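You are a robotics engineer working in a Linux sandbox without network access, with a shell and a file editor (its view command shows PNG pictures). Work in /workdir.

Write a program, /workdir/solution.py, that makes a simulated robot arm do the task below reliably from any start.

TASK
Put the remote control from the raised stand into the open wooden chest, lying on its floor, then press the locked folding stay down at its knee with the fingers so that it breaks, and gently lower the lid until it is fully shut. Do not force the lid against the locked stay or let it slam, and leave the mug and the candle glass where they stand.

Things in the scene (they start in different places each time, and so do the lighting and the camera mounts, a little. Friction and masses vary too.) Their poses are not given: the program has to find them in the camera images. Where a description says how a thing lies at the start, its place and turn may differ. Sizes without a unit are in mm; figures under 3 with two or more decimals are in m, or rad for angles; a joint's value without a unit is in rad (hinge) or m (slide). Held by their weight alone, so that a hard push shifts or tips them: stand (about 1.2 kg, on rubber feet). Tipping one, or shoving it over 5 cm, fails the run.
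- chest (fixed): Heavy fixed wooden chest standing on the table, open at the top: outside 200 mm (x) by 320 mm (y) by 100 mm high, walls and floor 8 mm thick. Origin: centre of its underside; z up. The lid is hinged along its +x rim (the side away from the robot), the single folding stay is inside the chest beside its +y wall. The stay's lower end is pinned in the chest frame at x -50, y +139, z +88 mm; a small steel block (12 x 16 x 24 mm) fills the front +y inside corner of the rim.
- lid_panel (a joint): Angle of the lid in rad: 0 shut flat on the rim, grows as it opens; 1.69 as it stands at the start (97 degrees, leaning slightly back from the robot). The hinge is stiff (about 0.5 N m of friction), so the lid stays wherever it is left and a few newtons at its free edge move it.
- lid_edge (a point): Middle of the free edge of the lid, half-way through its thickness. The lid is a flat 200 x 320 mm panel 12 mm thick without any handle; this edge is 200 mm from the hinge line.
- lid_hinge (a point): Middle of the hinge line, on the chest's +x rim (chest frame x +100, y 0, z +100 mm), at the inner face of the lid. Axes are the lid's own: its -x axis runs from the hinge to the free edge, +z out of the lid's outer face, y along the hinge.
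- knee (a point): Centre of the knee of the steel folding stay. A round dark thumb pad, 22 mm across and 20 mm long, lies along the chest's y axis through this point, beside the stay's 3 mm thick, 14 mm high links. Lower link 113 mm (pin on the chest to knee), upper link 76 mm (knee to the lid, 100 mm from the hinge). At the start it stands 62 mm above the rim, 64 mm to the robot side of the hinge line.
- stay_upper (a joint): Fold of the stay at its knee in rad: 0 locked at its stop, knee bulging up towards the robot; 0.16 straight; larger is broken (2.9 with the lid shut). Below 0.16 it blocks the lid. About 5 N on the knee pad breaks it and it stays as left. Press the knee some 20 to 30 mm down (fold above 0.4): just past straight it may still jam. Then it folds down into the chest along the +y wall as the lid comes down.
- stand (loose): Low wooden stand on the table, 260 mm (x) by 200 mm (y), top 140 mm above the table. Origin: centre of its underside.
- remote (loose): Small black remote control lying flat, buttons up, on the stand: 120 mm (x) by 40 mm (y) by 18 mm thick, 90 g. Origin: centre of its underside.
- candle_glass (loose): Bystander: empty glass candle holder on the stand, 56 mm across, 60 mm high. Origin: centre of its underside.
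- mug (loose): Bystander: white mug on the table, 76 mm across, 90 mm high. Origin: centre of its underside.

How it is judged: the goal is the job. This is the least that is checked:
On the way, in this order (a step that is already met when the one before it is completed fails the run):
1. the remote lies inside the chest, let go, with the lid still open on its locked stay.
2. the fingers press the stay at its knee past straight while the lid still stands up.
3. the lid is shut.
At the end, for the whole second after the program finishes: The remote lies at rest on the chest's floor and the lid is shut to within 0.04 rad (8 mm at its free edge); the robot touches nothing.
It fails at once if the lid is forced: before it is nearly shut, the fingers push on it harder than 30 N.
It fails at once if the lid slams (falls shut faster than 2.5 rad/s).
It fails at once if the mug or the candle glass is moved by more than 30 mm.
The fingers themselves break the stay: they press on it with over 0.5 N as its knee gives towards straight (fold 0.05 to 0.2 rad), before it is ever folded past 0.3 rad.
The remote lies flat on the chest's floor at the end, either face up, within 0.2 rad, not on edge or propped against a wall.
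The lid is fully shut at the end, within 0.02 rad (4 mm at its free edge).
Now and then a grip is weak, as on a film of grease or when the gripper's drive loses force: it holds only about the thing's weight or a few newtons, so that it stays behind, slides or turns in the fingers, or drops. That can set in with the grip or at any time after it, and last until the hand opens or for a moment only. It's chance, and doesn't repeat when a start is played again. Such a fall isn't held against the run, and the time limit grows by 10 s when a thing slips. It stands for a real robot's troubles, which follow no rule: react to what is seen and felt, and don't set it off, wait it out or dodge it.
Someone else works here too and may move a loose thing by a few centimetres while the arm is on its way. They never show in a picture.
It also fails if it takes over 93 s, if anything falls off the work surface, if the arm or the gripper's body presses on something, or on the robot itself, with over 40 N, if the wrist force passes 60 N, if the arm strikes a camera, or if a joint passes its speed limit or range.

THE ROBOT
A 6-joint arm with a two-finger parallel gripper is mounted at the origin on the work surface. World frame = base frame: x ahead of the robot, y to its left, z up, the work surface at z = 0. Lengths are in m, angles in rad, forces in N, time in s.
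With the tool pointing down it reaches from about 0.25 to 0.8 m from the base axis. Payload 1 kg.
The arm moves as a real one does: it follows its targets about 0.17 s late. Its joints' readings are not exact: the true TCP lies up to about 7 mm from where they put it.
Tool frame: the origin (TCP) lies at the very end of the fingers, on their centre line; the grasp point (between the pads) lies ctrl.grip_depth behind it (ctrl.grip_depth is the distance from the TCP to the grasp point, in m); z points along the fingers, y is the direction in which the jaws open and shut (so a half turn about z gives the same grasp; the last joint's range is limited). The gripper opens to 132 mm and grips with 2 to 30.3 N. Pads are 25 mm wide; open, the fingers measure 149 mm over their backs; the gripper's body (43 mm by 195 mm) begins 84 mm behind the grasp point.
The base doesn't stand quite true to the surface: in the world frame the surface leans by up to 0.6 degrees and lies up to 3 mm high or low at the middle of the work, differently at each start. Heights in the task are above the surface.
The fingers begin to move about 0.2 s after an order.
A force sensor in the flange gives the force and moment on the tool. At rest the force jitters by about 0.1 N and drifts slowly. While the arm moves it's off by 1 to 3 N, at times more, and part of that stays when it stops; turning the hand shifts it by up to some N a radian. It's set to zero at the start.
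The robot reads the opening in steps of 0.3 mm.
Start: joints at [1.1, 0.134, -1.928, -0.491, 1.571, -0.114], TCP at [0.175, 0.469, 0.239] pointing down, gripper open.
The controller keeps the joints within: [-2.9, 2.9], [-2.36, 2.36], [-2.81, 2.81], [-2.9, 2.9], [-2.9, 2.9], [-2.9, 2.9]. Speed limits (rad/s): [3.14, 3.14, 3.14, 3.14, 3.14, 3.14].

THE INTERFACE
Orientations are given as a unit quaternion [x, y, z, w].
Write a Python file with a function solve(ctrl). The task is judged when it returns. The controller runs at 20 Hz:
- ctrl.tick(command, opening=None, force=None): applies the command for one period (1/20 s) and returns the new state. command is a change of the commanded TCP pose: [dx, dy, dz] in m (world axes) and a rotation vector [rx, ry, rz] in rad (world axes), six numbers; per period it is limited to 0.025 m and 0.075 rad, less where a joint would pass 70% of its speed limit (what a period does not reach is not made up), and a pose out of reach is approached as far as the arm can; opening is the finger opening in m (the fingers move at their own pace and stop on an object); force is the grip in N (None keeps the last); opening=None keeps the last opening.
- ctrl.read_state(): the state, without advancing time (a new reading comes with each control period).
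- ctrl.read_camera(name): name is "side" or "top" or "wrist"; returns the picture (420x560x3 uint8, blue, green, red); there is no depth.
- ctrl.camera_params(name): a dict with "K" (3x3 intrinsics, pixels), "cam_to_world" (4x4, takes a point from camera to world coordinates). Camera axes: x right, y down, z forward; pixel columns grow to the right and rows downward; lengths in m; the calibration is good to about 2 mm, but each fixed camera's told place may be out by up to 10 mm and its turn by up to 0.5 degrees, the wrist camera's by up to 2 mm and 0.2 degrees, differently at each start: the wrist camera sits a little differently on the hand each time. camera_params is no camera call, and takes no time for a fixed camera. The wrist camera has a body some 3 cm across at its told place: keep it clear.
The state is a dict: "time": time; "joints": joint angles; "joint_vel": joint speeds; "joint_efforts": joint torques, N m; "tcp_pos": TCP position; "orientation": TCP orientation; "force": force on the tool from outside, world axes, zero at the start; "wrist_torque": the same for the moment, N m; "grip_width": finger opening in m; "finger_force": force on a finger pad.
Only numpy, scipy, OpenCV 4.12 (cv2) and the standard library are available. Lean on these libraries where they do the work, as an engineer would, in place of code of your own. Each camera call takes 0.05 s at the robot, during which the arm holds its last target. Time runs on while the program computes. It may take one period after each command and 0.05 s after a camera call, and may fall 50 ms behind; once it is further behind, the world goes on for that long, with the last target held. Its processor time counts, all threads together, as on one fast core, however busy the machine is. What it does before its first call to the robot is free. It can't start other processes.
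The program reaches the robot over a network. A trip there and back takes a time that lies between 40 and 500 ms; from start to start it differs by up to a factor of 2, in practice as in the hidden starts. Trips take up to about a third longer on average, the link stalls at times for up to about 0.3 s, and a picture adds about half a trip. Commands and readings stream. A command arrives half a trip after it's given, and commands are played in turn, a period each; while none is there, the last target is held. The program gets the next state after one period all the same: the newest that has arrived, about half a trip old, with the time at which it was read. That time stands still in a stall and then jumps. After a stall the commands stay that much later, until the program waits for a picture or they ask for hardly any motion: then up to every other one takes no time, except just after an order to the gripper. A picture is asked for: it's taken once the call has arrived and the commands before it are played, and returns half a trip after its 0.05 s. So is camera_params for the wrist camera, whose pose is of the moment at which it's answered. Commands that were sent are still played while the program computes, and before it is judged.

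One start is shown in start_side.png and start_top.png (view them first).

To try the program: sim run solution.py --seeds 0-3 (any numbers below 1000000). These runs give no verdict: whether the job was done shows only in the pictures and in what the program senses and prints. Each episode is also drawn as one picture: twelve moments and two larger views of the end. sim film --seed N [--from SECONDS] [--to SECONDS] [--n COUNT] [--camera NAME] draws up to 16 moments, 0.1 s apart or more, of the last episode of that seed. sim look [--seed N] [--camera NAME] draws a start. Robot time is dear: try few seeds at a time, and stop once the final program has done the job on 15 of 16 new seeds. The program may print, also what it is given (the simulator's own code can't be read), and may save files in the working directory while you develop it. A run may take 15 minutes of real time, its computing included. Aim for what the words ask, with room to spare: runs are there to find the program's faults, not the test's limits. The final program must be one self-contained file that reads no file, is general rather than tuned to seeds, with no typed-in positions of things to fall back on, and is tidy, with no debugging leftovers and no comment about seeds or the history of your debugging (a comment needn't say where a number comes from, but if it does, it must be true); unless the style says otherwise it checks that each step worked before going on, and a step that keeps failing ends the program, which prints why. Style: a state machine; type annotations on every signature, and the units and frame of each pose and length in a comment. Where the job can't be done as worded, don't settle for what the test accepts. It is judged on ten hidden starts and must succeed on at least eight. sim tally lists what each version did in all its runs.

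View /workdir/start_side.png

View /workdir/start_top.png

```bash
cd /workdir; ls -la; sim --help; sim run --help; sim look --help; sim film --help; nproc; python3 -V
```

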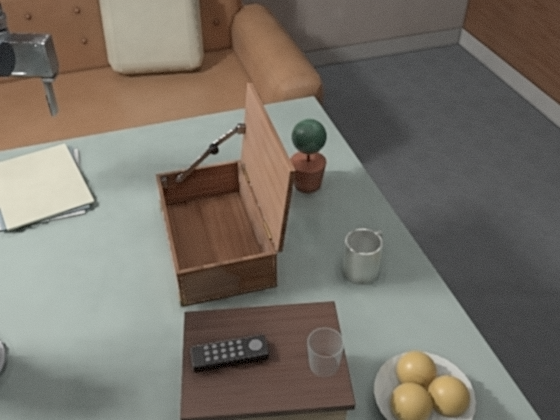

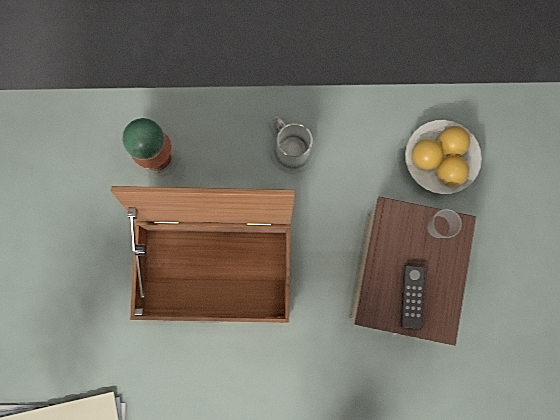

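```text
total 644
drwxr-xr-x  3 agent agent   4096 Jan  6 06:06 .
drwxr-xr-x 23 root  root    4096 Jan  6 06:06 ..
drwxr-xr-x  2 agent agent   4096 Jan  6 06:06 pics
-rw-r--r--  1 agent agent 316191 Jan  1  1970 start_side.png
-rw-r--r--  1 agent agent 324351 Jan  1  1970 start_top.png
usage: sim [-h] {run,look,film,tally} ...

positional arguments:
  {run,look,film,tally}

options:
  -h, --help            show this help message and exit
usage: sim run [-h] [--seeds SEEDS] [--film] program

positional arguments:
  program

options:
  -h, --help     show this help message and exit
  --seeds SEEDS
  --film
usage: sim look [-h] [--seed SEED] [--camera CAMERA]

options:
  -h, --help       show this help message and exit
  --seed SEED
  --camera CAMERA
usage: sim film [-h] [--seed SEED] [--from START] [--to STOP] [--n N]
                [--camera CAMERA]

options:
  -h, --help       show this help message and exit
  --seed SEED
  --from START
  --to STOP
  --n N
  --camera CAMERA
4
Python 3.13.15
```

```bash
cd /workdir; for s in 0 1 2 3 4 5 6 7; do sim look --seed $s; done; sim look --seed 0 --camera wrist; ls -la pics; sim tally
```

```text
picture: /workdir/pics/look_1.png
picture: /workdir/pics/look_2.png
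picture: /workdir/pics/look_3.png
picture: /workdir/pics/look_4.png
picture: /workdir/pics/look_5.png
picture: /workdir/pics/look_6.png
picture: /workdir/pics/look_7.png
picture: /workdir/pics/look_8.png
picture: /workdir/pics/look_9.png
total 2720
drwxr-xr-x 2 agent agent   4096 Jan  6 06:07 .
drwxr-xr-x 3 agent agent   4096 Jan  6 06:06 ..
-rw-r--r-- 1 agent agent 312411 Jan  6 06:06 look_1.png
-rw-r--r-- 1 agent agent 311513 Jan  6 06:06 look_2.png
-rw-r--r-- 1 agent agent 305517 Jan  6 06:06 look_3.png
-rw-r--r-- 1 agent agent 305073 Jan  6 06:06 look_4.png
-rw-r--r-- 1 agent agent 309865 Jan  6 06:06 look_5.png
-rw-r--r-- 1 agent agent 308512 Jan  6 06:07 look_6.png
-rw-r--r-- 1 agent agent 308811 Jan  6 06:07 look_7.png
-rw-r--r-- 1 agent agent 307848 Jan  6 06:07 look_8.png
-rw-r--r-- 1 agent agent 286692 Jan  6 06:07 look_9.png
no runs yet
```

```bash
cd /workdir; for s in 0 1 2 3 4 5 6 7 8 9 10 11; do sim look --seed $s --camera top; done >/dev/null; cat > mont.py <<'E'
import sys,cv2,numpy as np
out,cols=sys.argv[1],int(sys.argv[2]); ims=[cv2.imread(f) for f in sys.argv[3:]]
while len(ims)%cols: ims.append(ims[0]*0)
cv2.imwrite(out,np.vstack([np.hstack(ims[i:i+cols]) for i in range(0,len(ims),cols)]))
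E
python3 mont.py m1.png 3 pics/look_{1..9}.png; python3 mont.py m2.png 3 pics/look_{10..21}.png
```

View /workdir/m1.png

View /workdir/m2.png

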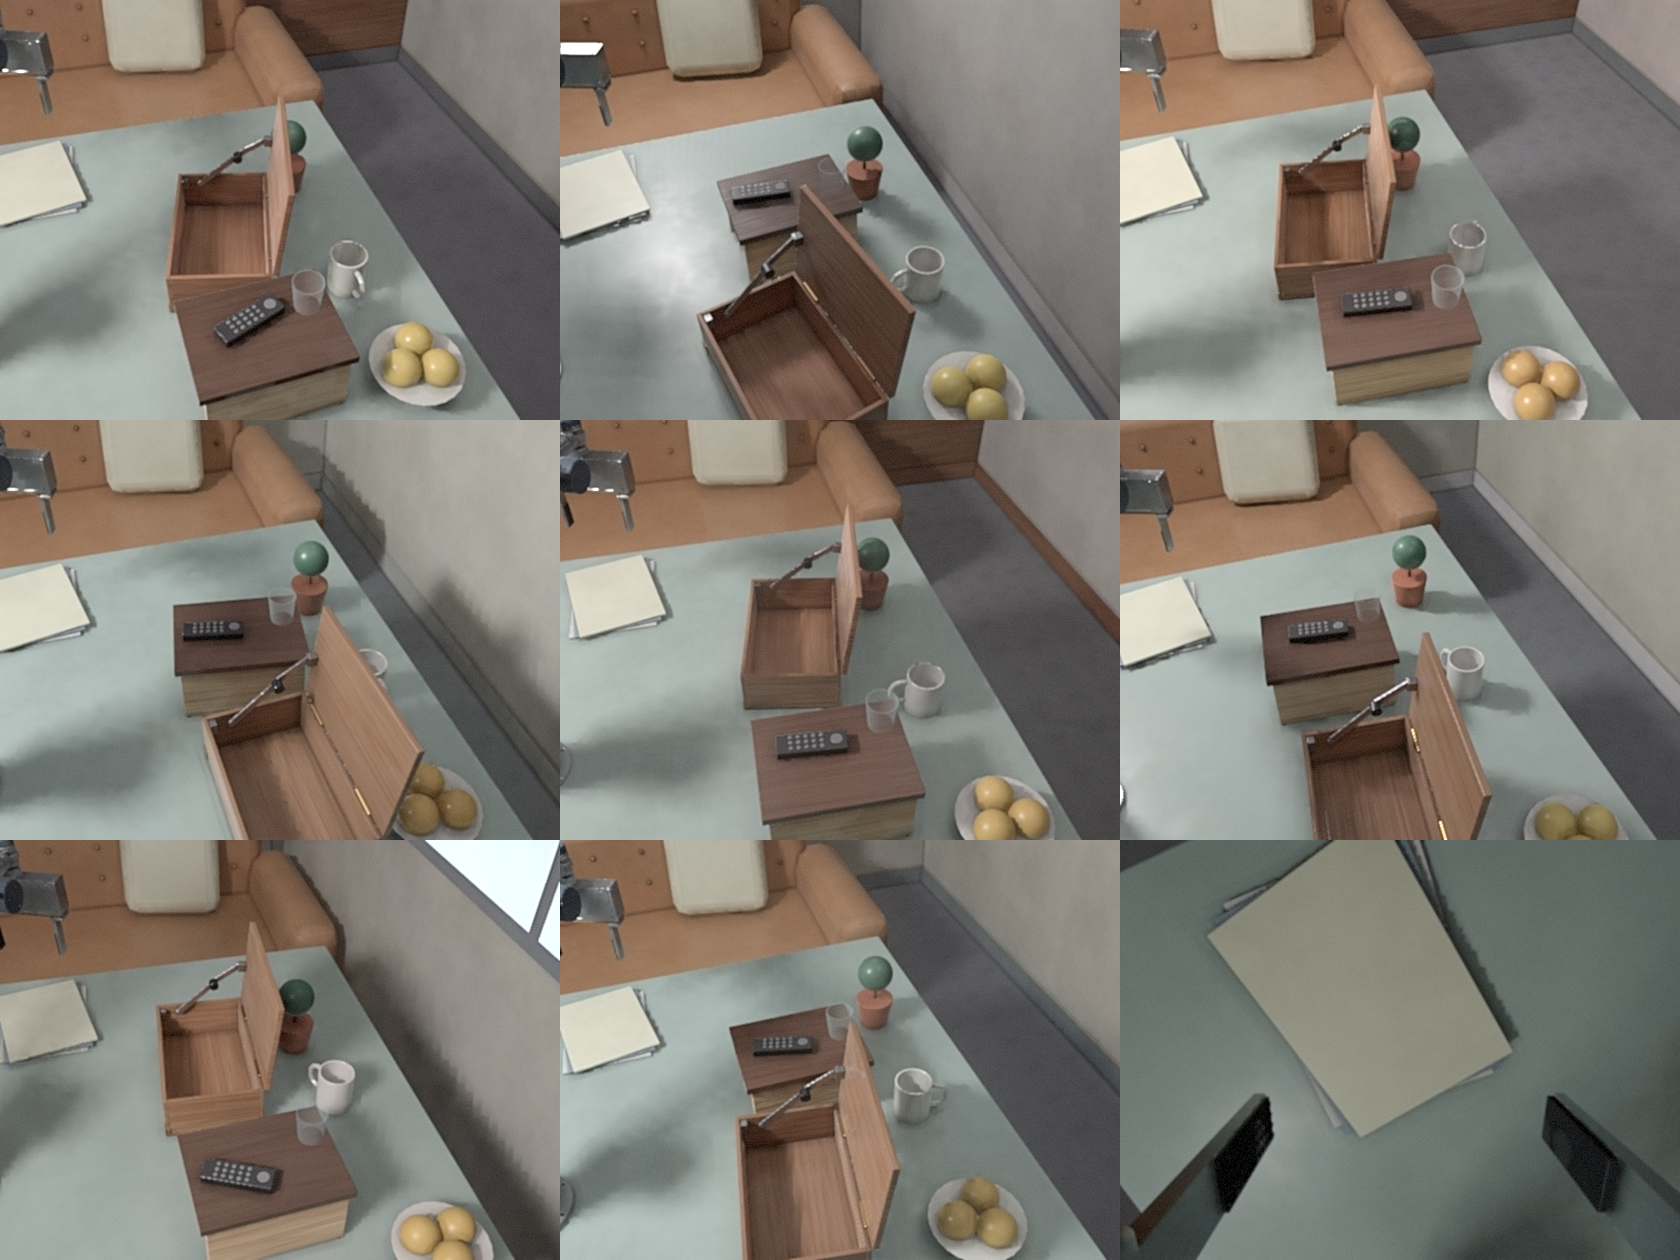

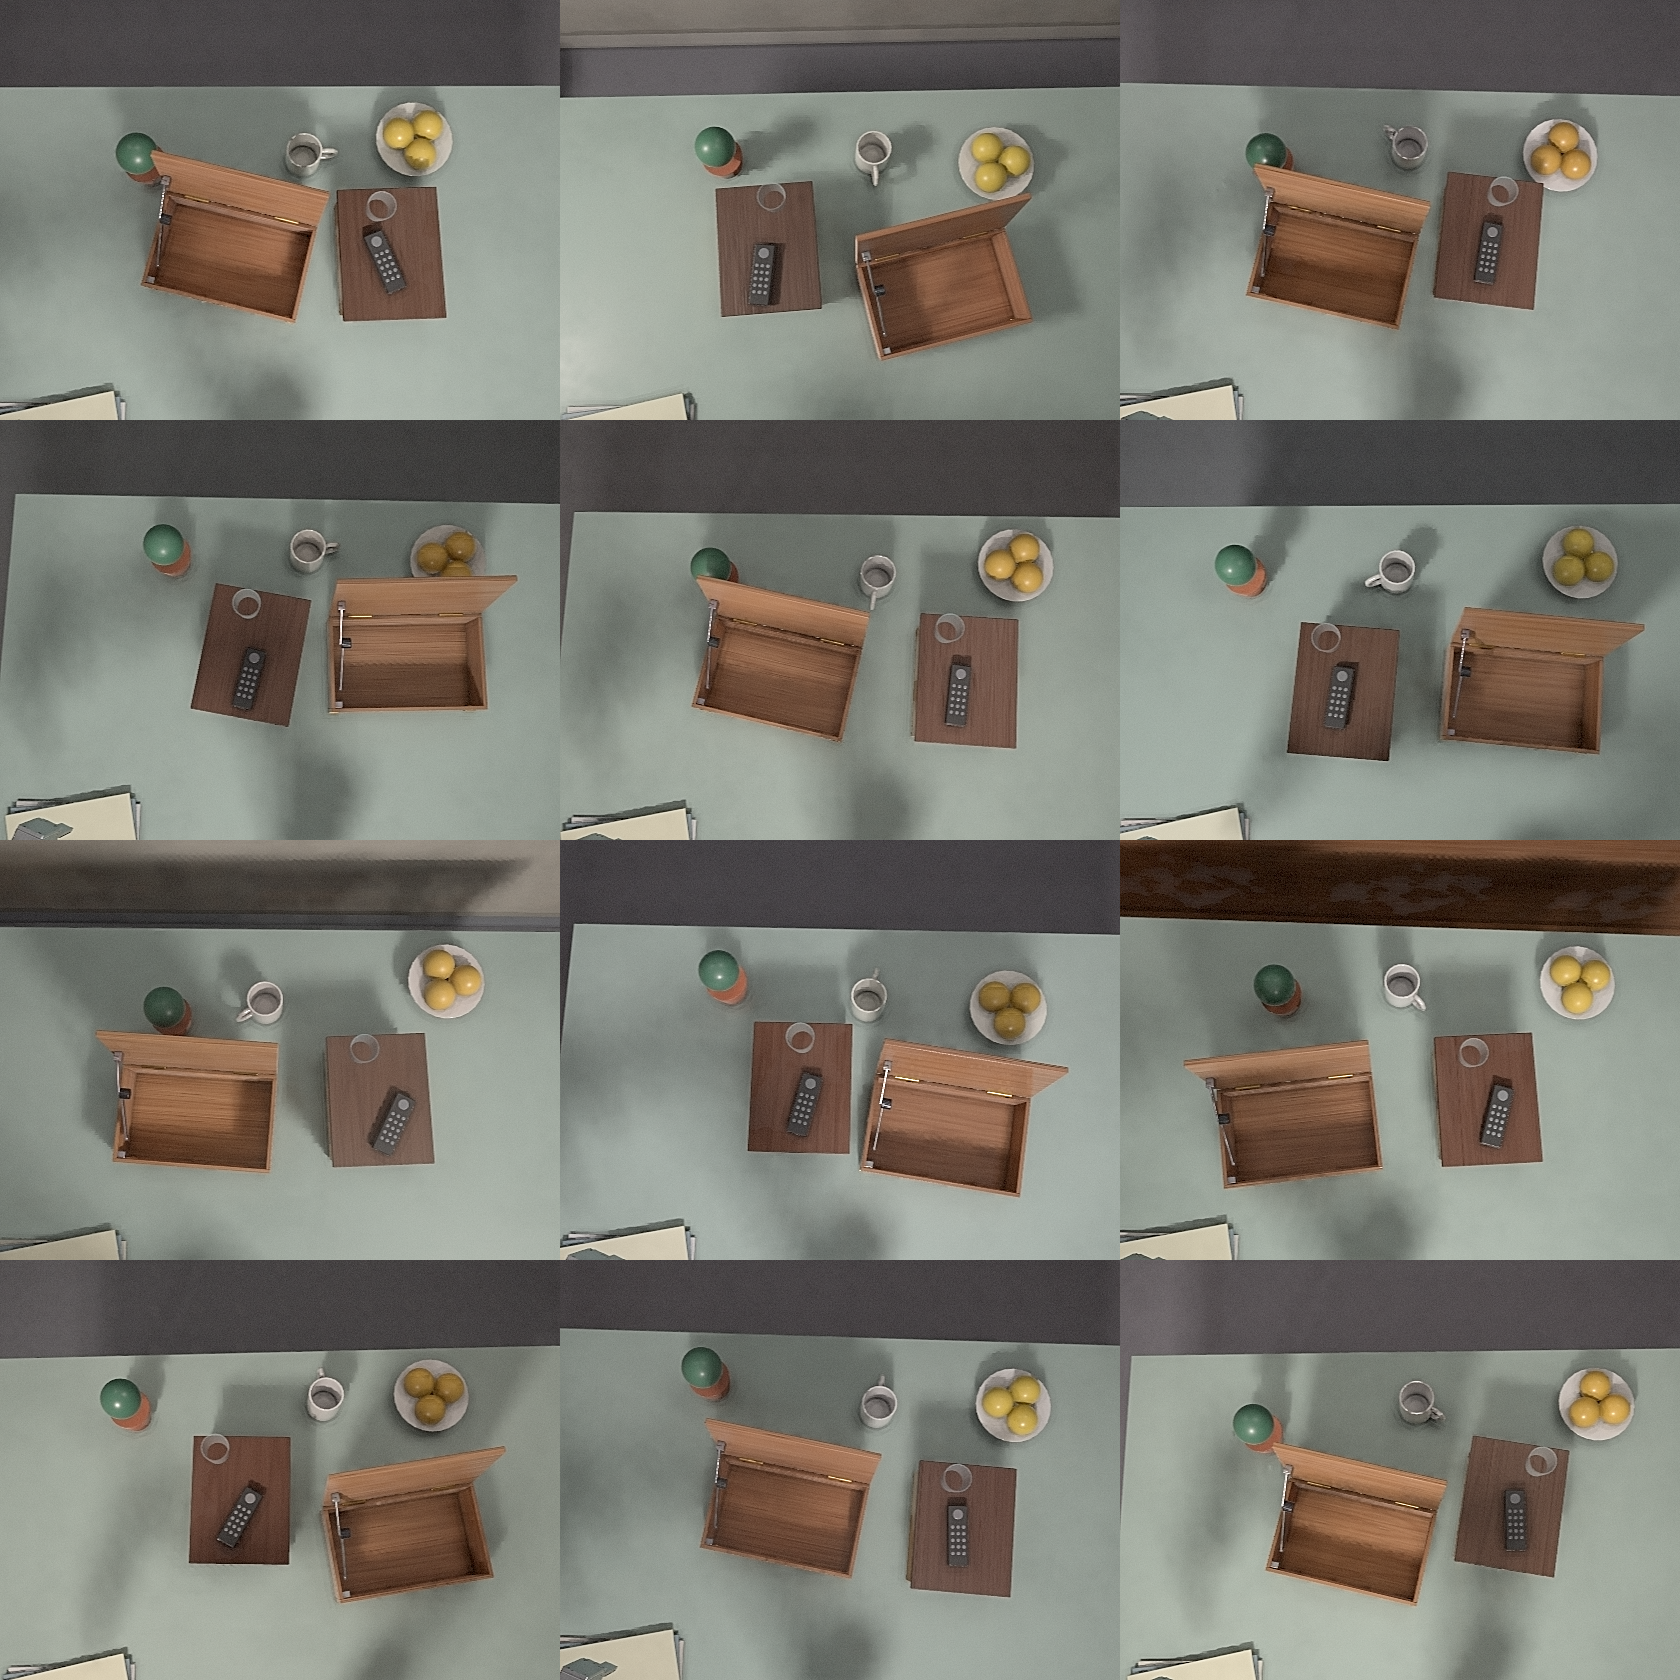

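```bash
cd /workdir; mkdir -p d; cat > probe0.py <<'E'
import numpy as np, pickle, time, os
from scipy.spatial.transform import Rotation as R
def solve(ctrl):
    np.set_printoptions(precision=4,suppress=True)
    s=ctrl.read_state(); print(s, ctrl.grip_depth, [a for a in dir(ctrl) if not a.startswith('_')])
    print(R.from_quat(s['orientation']).as_matrix())
    D={'s':s}
    for c in ('side','top','wrist'):
        D[c]=(ctrl.read_camera(c),ctrl.camera_params(c)); print(c,D[c][1], ctrl.read_state()['time'])
    log=[]
    for cmd in ([0,0,.008,0,0,0],[.01,-.012,0,0,0,0],[0,0,0,0,0,.03],[0,0,0,0,.03,0],[0,-.01,0,.03,0,0],[-.004,0,.003,0,-.03,-.03],[0]*6):
        for i in range(20): log.append((cmd,ctrl.tick(cmd,opening=0.0)))
    D['log']=log
    for c in ('side','top','wrist'):
        D[c+'2']=(ctrl.read_camera(c),ctrl.camera_params(c))
    pickle.dump(D,open('/workdir/d/p0.pkl','wb'))
E
sim run probe0.py --seeds 0
```

```text
seed 0: ran (10.22 s)
  peaks (forces smoothed over 0.04 s; joint_speed as a share of its limit): {'wrist_N': 1.67, 'joint_speed': 0.28}
  printed:
    {'time': 0.0, 'joints': array([ 1.1002,  0.1345, -1.9283, -0.4906,  1.5708, -0.1138]), 'joint_vel': array([ 0.001 , -0.0009,  0.0017, -0.001 , -0.0025, -0.0007]), 'joint_efforts': array([ -0.0158, -12.4131,  12.5807,  -1.9262,   0.0001,   0.0016]), 'tcp_pos': array([0.1745, 0.4683, 0.238 ]), 'orientation': array([ 0.8214,  0.5704, -0.0006,  0.0003]), 'force': array([0., 0., 0.]), 'wrist_torque': array([-0.    , -0.0005,  0.0003]), 'finger_force': 0.0, 'grip_width': 0.13192} 0.0115 ['PlanningError', 'camera_params', 'grip_depth', 'read_camera', 'read_state', 'tick']
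    [[ 0.3493  0.937  -0.0006]
     [ 0.937  -0.3493 -0.0012]
     [-0.0014 -0.0002 -1.    ]]
    side {'K': array([[599.9833,   0.    , 274.568 ],
           [  0.    , 599.9833, 209.4238],
           [  0.    ,   0.    ,   1.    ]]), 'cam_to_world': array([[ 0.9597, -0.1831,  0.2131,  0.3914],
           [-0.2809, -0.6285,  0.7253, -0.7784],
           [ 0.0011, -0.7559, -0.6547,  0.9301],
           [ 0.    ,  0.    ,  0.    ,  1.    ]])} 0.1917
    top {'K': array([[596.2317,   0.    , 276.0794],
           [  0.    , 596.2317, 209.5071],
           [  0.    ,   0.    ,   1.    ]]), 'cam_to_world': array([[-0.0102, -0.9872,  0.159 ,  0.4548],
           [-0.9999,  0.0107,  0.0024,  0.0423],
           [-0.004 , -0.159 , -0.9873,  1.3159],
           [ 0.    ,  0.    ,  0.    ,  1.    ]])} 0.475
    wrist {'K': array([[353.2667,   0.    , 273.3421],
           [  0.    , 353.2667, 207.0445],
           [  0.    ,   0.    ,   1.    ]]), 'cam_to_world': array([[ 0.9372, -0.3331, -0.1038,  0.1978],
           [-0.3489, -0.8949, -0.2783,  0.5473],
           [-0.0002,  0.297 , -0.9549,  0.3951],
           [ 0.    ,  0.    ,  0.    ,  1.    ]])} 0.9083
seed 0 drawn, picture: /workdir/pics/film_1_0.png
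1 run
```

View /workdir/pics/film_1_0.png

```bash
cd /workdir; cat > fk.py <<'E'
import numpy as np,pickle,cv2
from scipy.spatial.transform import Rotation as R
from scipy.optimize import least_squares
np.set_printoptions(precision=4,suppress=True,linewidth=170)
D=pickle.load(open('d/p0.pkl','rb'))
for c,s in D['log'][::4]: print(round(s['time'],3),s['joints'],s['tcp_pos'],s['force'],s['grip_width'],s['finger_force'])
s=D['s'];T=np.eye(4);T[:3,:3]=R.from_quat(s['orientation']).as_matrix();T[:3,3]=s['tcp_pos']
print(np.linalg.inv(T)@D['wrist'][1]['cam_to_world'])
s=D['log'][-1][1];T=np.eye(4);T[:3,:3]=R.from_quat(s['orientation']).as_matrix();T[:3,3]=s['tcp_pos']
print(np.linalg.inv(T)@D['wrist2'][1]['cam_to_world'])
cv2.imwrite('m1.png',np.hstack([D[c+'2'][0] for c in('side','top','wrist')]))
E
python3 fk.py
```

View /workdir/m1.png

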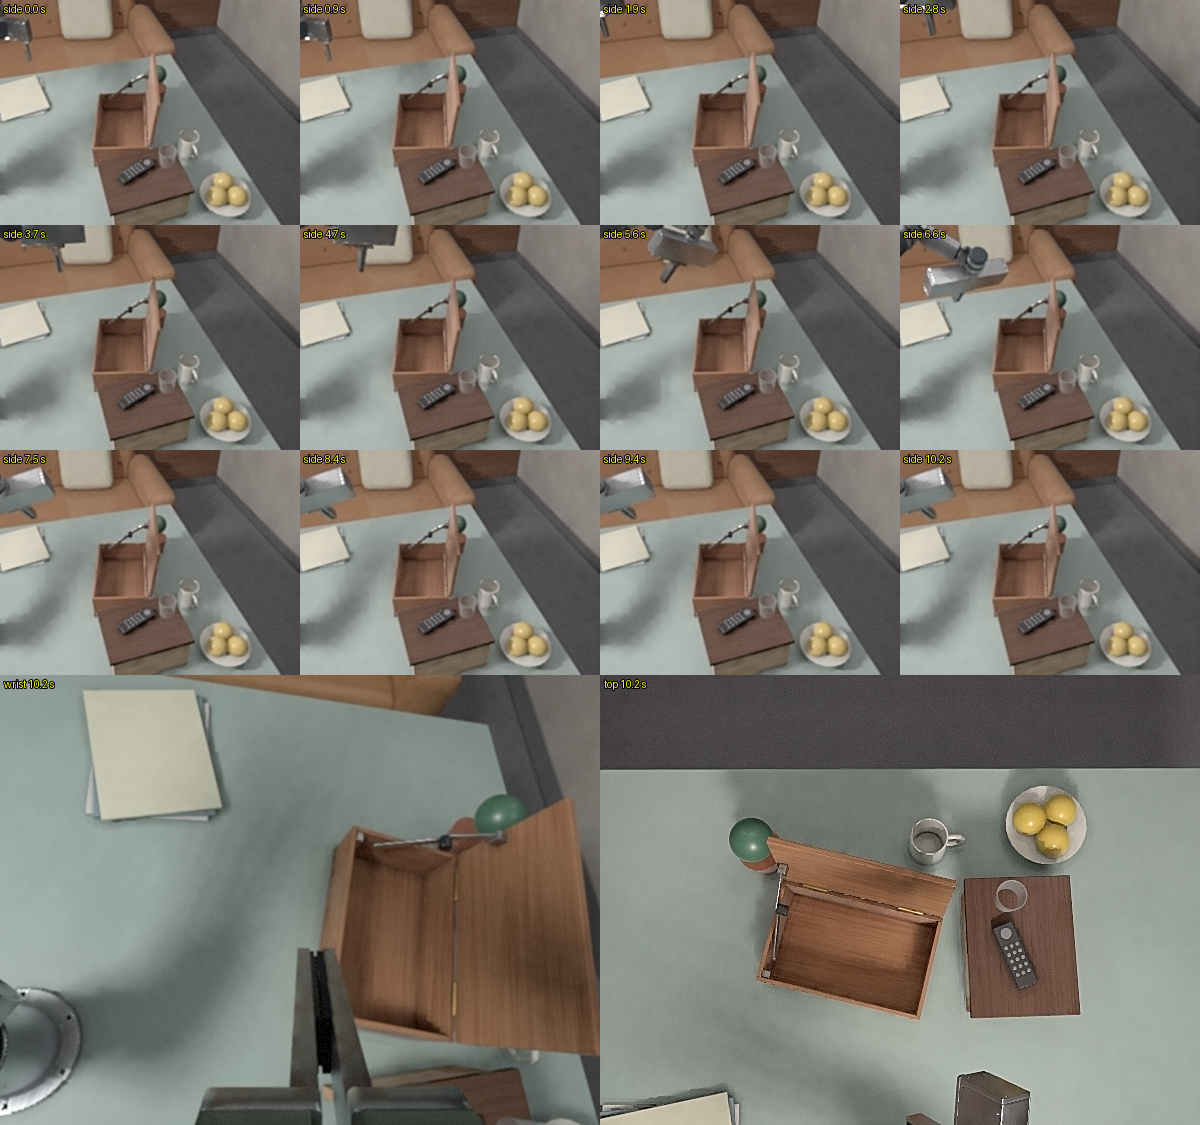

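```text
0.958 [ 1.1002  0.1345 -1.9282 -0.4906  1.5708 -0.1138] [0.1746 0.4683 0.2381] [-0.0812 -0.0228  0.2568] 0.13192 0.0
1.142 [ 1.1002  0.1345 -1.9273 -0.4895  1.5708 -0.1138] [0.1746 0.4684 0.2383] [ 0.2118  0.168  -0.1597] 0.13192 0.0
1.333 [ 1.1002  0.1114 -1.8882 -0.4239  1.5708 -0.1138] [0.1746 0.4685 0.2573] [-1.3422  0.393  -0.7692] 0.11866000000000002 0.0
1.567 [ 1.1002  0.0743 -1.8153 -0.3186  1.5708 -0.1138] [0.1751 0.4693 0.2932] [-0.9896  0.3072 -0.1854] 0.06358 0.0
1.75 [ 1.1002  0.0553 -1.758  -0.2393  1.5708 -0.1138] [0.1748 0.4689 0.3175] [ 0.13    1.0097 -1.4271] 0.01938 0.0
1.958 [ 1.1002  0.0379 -1.6744 -0.1395  1.5708 -0.1138] [0.175  0.4692 0.3508] [ 0.6618 -0.4381 -0.7323] 0.00034 0.0
2.15 [ 1.1002  0.0299 -1.5897 -0.0471  1.5708 -0.1138] [0.175  0.4692 0.3814] [-0.7052  1.1977 -1.0739] 0.00034 0.0
2.358 [ 1.0357 -0.017  -1.5845 -0.0038  1.5708 -0.1853] [0.1974 0.4443 0.4002] [-1.3679  1.0817 -0.4166] 0.00034 0.0
2.517 [ 0.9375 -0.0701 -1.6319  0.0034  1.5708 -0.281 ] [0.2284 0.407  0.401 ] [-1.2023 -0.1224 -0.4645] 0.00034 0.0
2.758 [ 0.7721 -0.1288 -1.6835  0.0102  1.5708 -0.4455] [0.2771 0.3491 0.4013] [ 0.9889  1.9809 -1.4711] 0.00034 0.0
2.95 [ 0.6349 -0.1515 -1.7026  0.0136  1.5708 -0.5825] [0.3157 0.3031 0.4013] [0.3316 0.5466 0.8178] 0.00034 0.0
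3.15 [ 0.4962 -0.1543 -1.7051  0.014   1.5708 -0.7209] [0.3537 0.256  0.4013] [ 0.2487  0.3075 -0.7267] 0.00034 0.0
3.325 [ 0.4273 -0.1504 -1.7036  0.014   1.5708 -0.8342] [0.3713 0.2315 0.4003] [ 0.3038 -0.9565 -0.4872] 0.00034 0.0
3.55 [ 0.4206 -0.1497 -1.7026  0.014   1.5708 -0.9707] [0.3731 0.2291 0.4005] [-1.8395  0.3144 -0.6933] 0.00034 0.0
3.758 [ 0.4206 -0.1497 -1.7025  0.014   1.5708 -1.0958] [0.3732 0.2291 0.4005] [-2.6777  0.4588 -0.0631] 0.00034 0.0
3.958 [ 0.4206 -0.1497 -1.7025  0.014   1.5708 -1.2158] [0.3732 0.2291 0.4005] [-4.2288  0.6452 -0.1316] 0.00034 0.0
4.158 [ 0.4206 -0.1496 -1.7024  0.014   1.5708 -1.3354] [0.3732 0.2291 0.4006] [-4.7402 -1.0448 -0.4069] 0.00034 0.0
4.325 [ 0.4119 -0.1255 -1.6619  0.0754  1.5895 -1.3956] [0.3723 0.229  0.4004] [-5.92   -0.1902 -0.4274] 0.00034 0.0
4.55 [ 0.3884 -0.0509 -1.5476  0.232   1.635  -1.4328] [0.3734 0.2291 0.4007] [-4.7859  0.2903  0.2763] 0.00034 0.0
4.725 [ 0.3714  0.0141 -1.4532  0.3606  1.6689 -1.4581] [0.3735 0.229  0.4006] [-5.2083 -0.2828  0.9916] 0.00034 0.0
4.958 [ 0.3515  0.107  -1.3243  0.5318  1.7089 -1.493 ] [0.3735 0.229  0.4006] [-5.4235 -0.2883  1.2607] 0.00034 0.0
5.158 [ 0.3367  0.1913 -1.2118  0.6776  1.7386 -1.5247] [0.3735 0.229  0.4006] [-6.5643 -0.7838  0.7858] 0.00034 0.0
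5.35 [ 0.2775  0.2036 -1.1989  0.7289  1.7701 -1.6211] [0.3766 0.2107 0.3996] [-4.3911  0.3404  3.5238] 0.00034 0.0
5.558 [ 0.161   0.1526 -1.2623  0.7344  1.8064 -1.7846] [0.3763 0.1696 0.4   ] [-4.731 -0.309  4.622] 0.00034 0.0
5.75 [ 0.0466  0.1245 -1.2972  0.7572  1.8364 -1.948 ] [0.3763 0.131  0.4001] [-4.5335 -1.5859  4.7984] 0.00034 0.0
5.958 [-0.079   0.1191 -1.3057  0.806   1.8616 -2.13  ] [0.3759 0.0892 0.4004] [-3.6979 -1.3658  5.5882] 0.00034 0.0
6.142 [-0.1872  0.1343 -1.2929  0.8667  1.8757 -2.2896] [0.3739 0.0528 0.4003] [-5.6327 -1.5835  6.2108] 0.00034 0.0
6.358 [-0.28    0.0816 -1.3424  0.8479  1.9196 -2.3625] [0.3685 0.0297 0.4054] [-4.229  -2.9877  5.4042] 0.00034 0.0
6.55 [-0.3346 -0.0656 -1.4665  0.7573  1.9819 -2.345 ] [0.3522 0.0288 0.4179] [-5.9811 -3.0298  4.9991] 0.00034 0.0
6.758 [-0.3978 -0.2293 -1.5966  0.6601  2.0515 -2.3119] [0.3352 0.0288 0.4307] [-4.8917 -1.9244  5.3183] 0.00034 0.0
6.958 [-0.4656 -0.387  -1.711   0.5785  2.1182 -2.2791] [0.319  0.0288 0.4429] [-4.7941 -1.8492  5.058 ] 0.00034 0.0
7.15 [-0.5396 -0.5383 -1.8092  0.5153  2.183  -2.2502] [0.3033 0.0289 0.4545] [-3.3689 -0.4949  5.887 ] 0.00034 0.0
7.358 [-0.5835 -0.62   -1.8575  0.4876  2.2166 -2.2368] [0.2948 0.0289 0.4604] [-3.6328 -1.261   4.2791] 0.00034 0.0
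7.558 [-0.5868 -0.622  -1.8647  0.4836  2.2207 -2.2349] [0.2951 0.0286 0.4587] [-2.9762 -0.9121  4.1854] 0.00034 0.0
7.758 [-0.588  -0.6242 -1.8665  0.4827  2.2213 -2.2346] [0.2949 0.0286 0.4586] [-2.9672 -0.4987  4.1047] 0.00034 0.0
[[ 0.0004 -0.9553 -0.2957  0.082 ]
 [ 1.      0.0004  0.0001 -0.0058]
 [ 0.     -0.2957  0.9553 -0.1572]
 [ 0.      0.      0.      1.    ]]
[[ 0.0002 -0.9552 -0.296   0.0819]
 [ 1.      0.0001  0.0004 -0.006 ]
 [-0.0004 -0.296   0.9552 -0.1571]
 [ 0.      0.      0.      1.    ]]
```

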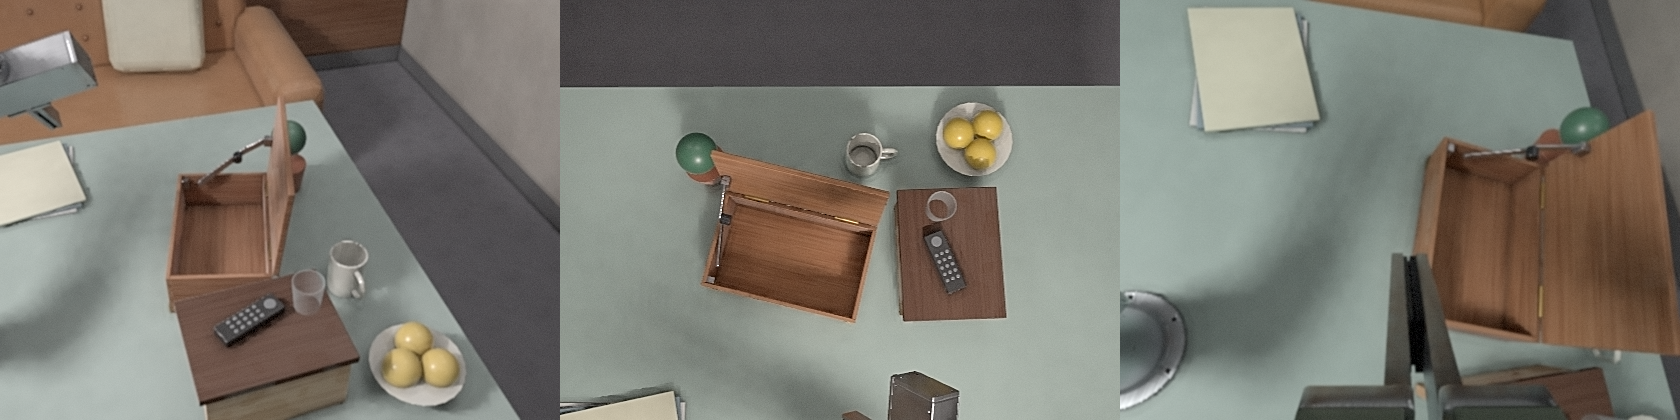

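```bash
cd /workdir; cat > fk.py <<'E'
import numpy as np,pickle,cv2
from scipy.spatial.transform import Rotation as R
from scipy.optimize import least_squares
np.set_printoptions(precision=4,suppress=True,linewidth=170)
D=pickle.load(open('d/p0.pkl','rb'))
Q=np.array([s['joints'] for c,s in D['log']]);P=np.array([s['tcp_pos'] for c,s in D['log']]);O=R.from_quat([s['orientation'] for c,s in D['log']])
import itertools
E=np.eye(3)
res=[]
for s2,s3,s4,s5,s6 in itertools.product((1,-1),repeat=5):
  for a5 in (0,2):
   for a6 in (0,1,2):
    A=[E[2],s2*E[1],s3*E[1],s4*E[1],s5*E[a5],s6*E[a6]]
    r=R.identity(len(Q))
    for i in range(6): r=r*R.from_rotvec(np.outer(Q[:,i],A[i]))
    c=r.inv()*O; m=c.mean(); res.append(((c*m.inv()).magnitude().max(),np.array(A),m.as_matrix()))
res.sort(key=lambda x:x[0])
for e,A,m in res[:3]: print(e,A.tolist(),m)
e,A,m=res[0]
r=R.identity(len(Q));M=[np.tile(np.eye(3),(len(Q),1,1))]
for i in range(6): r=r*R.from_rotvec(np.outer(Q[:,i],A[i]));M.append(r.as_matrix())
M=np.concatenate(M,2).reshape(-1,21)
x=np.linalg.lstsq(M,P.ravel(),rcond=1e-5)[0];print(x.reshape(7,3),np.abs(M@x-P.ravel()).max())
E
python3 fk.py
```

```text
7.92857827008092e-16 [[0.0, 0.0, 1.0], [0.0, 1.0, 0.0], [-0.0, -1.0, -0.0], [0.0, 1.0, 0.0], [0.0, 0.0, 1.0], [-0.0, -1.0, -0.0]] [[-0. -1. -0.]
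 [ 0.  0. -1.]
 [ 1. -0.  0.]]
0.6639785868223403 [[0.0, 0.0, 1.0], [0.0, 1.0, 0.0], [-0.0, -1.0, -0.0], [0.0, 1.0, 0.0], [1.0, 0.0, 0.0], [1.0, 0.0, 0.0]] [[-0.1591 -0.0735  0.9845]
 [ 0.9712  0.1676  0.1694]
 [-0.1775  0.9831  0.0447]]
0.670400461240641 [[0.0, 0.0, 1.0], [0.0, 1.0, 0.0], [-0.0, -1.0, -0.0], [0.0, 1.0, 0.0], [-1.0, -0.0, -0.0], [1.0, 0.0, 0.0]] [[-0.126  -0.1138  0.9855]
 [-0.9782  0.1798 -0.1043]
 [-0.1653 -0.9771 -0.1339]]
[[ 0.     -0.      0.1254]
 [-0.      0.0142  0.1254]
 [-0.      0.0142  0.3629]
 [-0.      0.0142  0.3313]
 [ 0.      0.0142  0.0781]
 [ 0.     -0.1078  0.0781]
 [-0.     -0.1078 -0.    ]] 1.1657341758564144e-15
```

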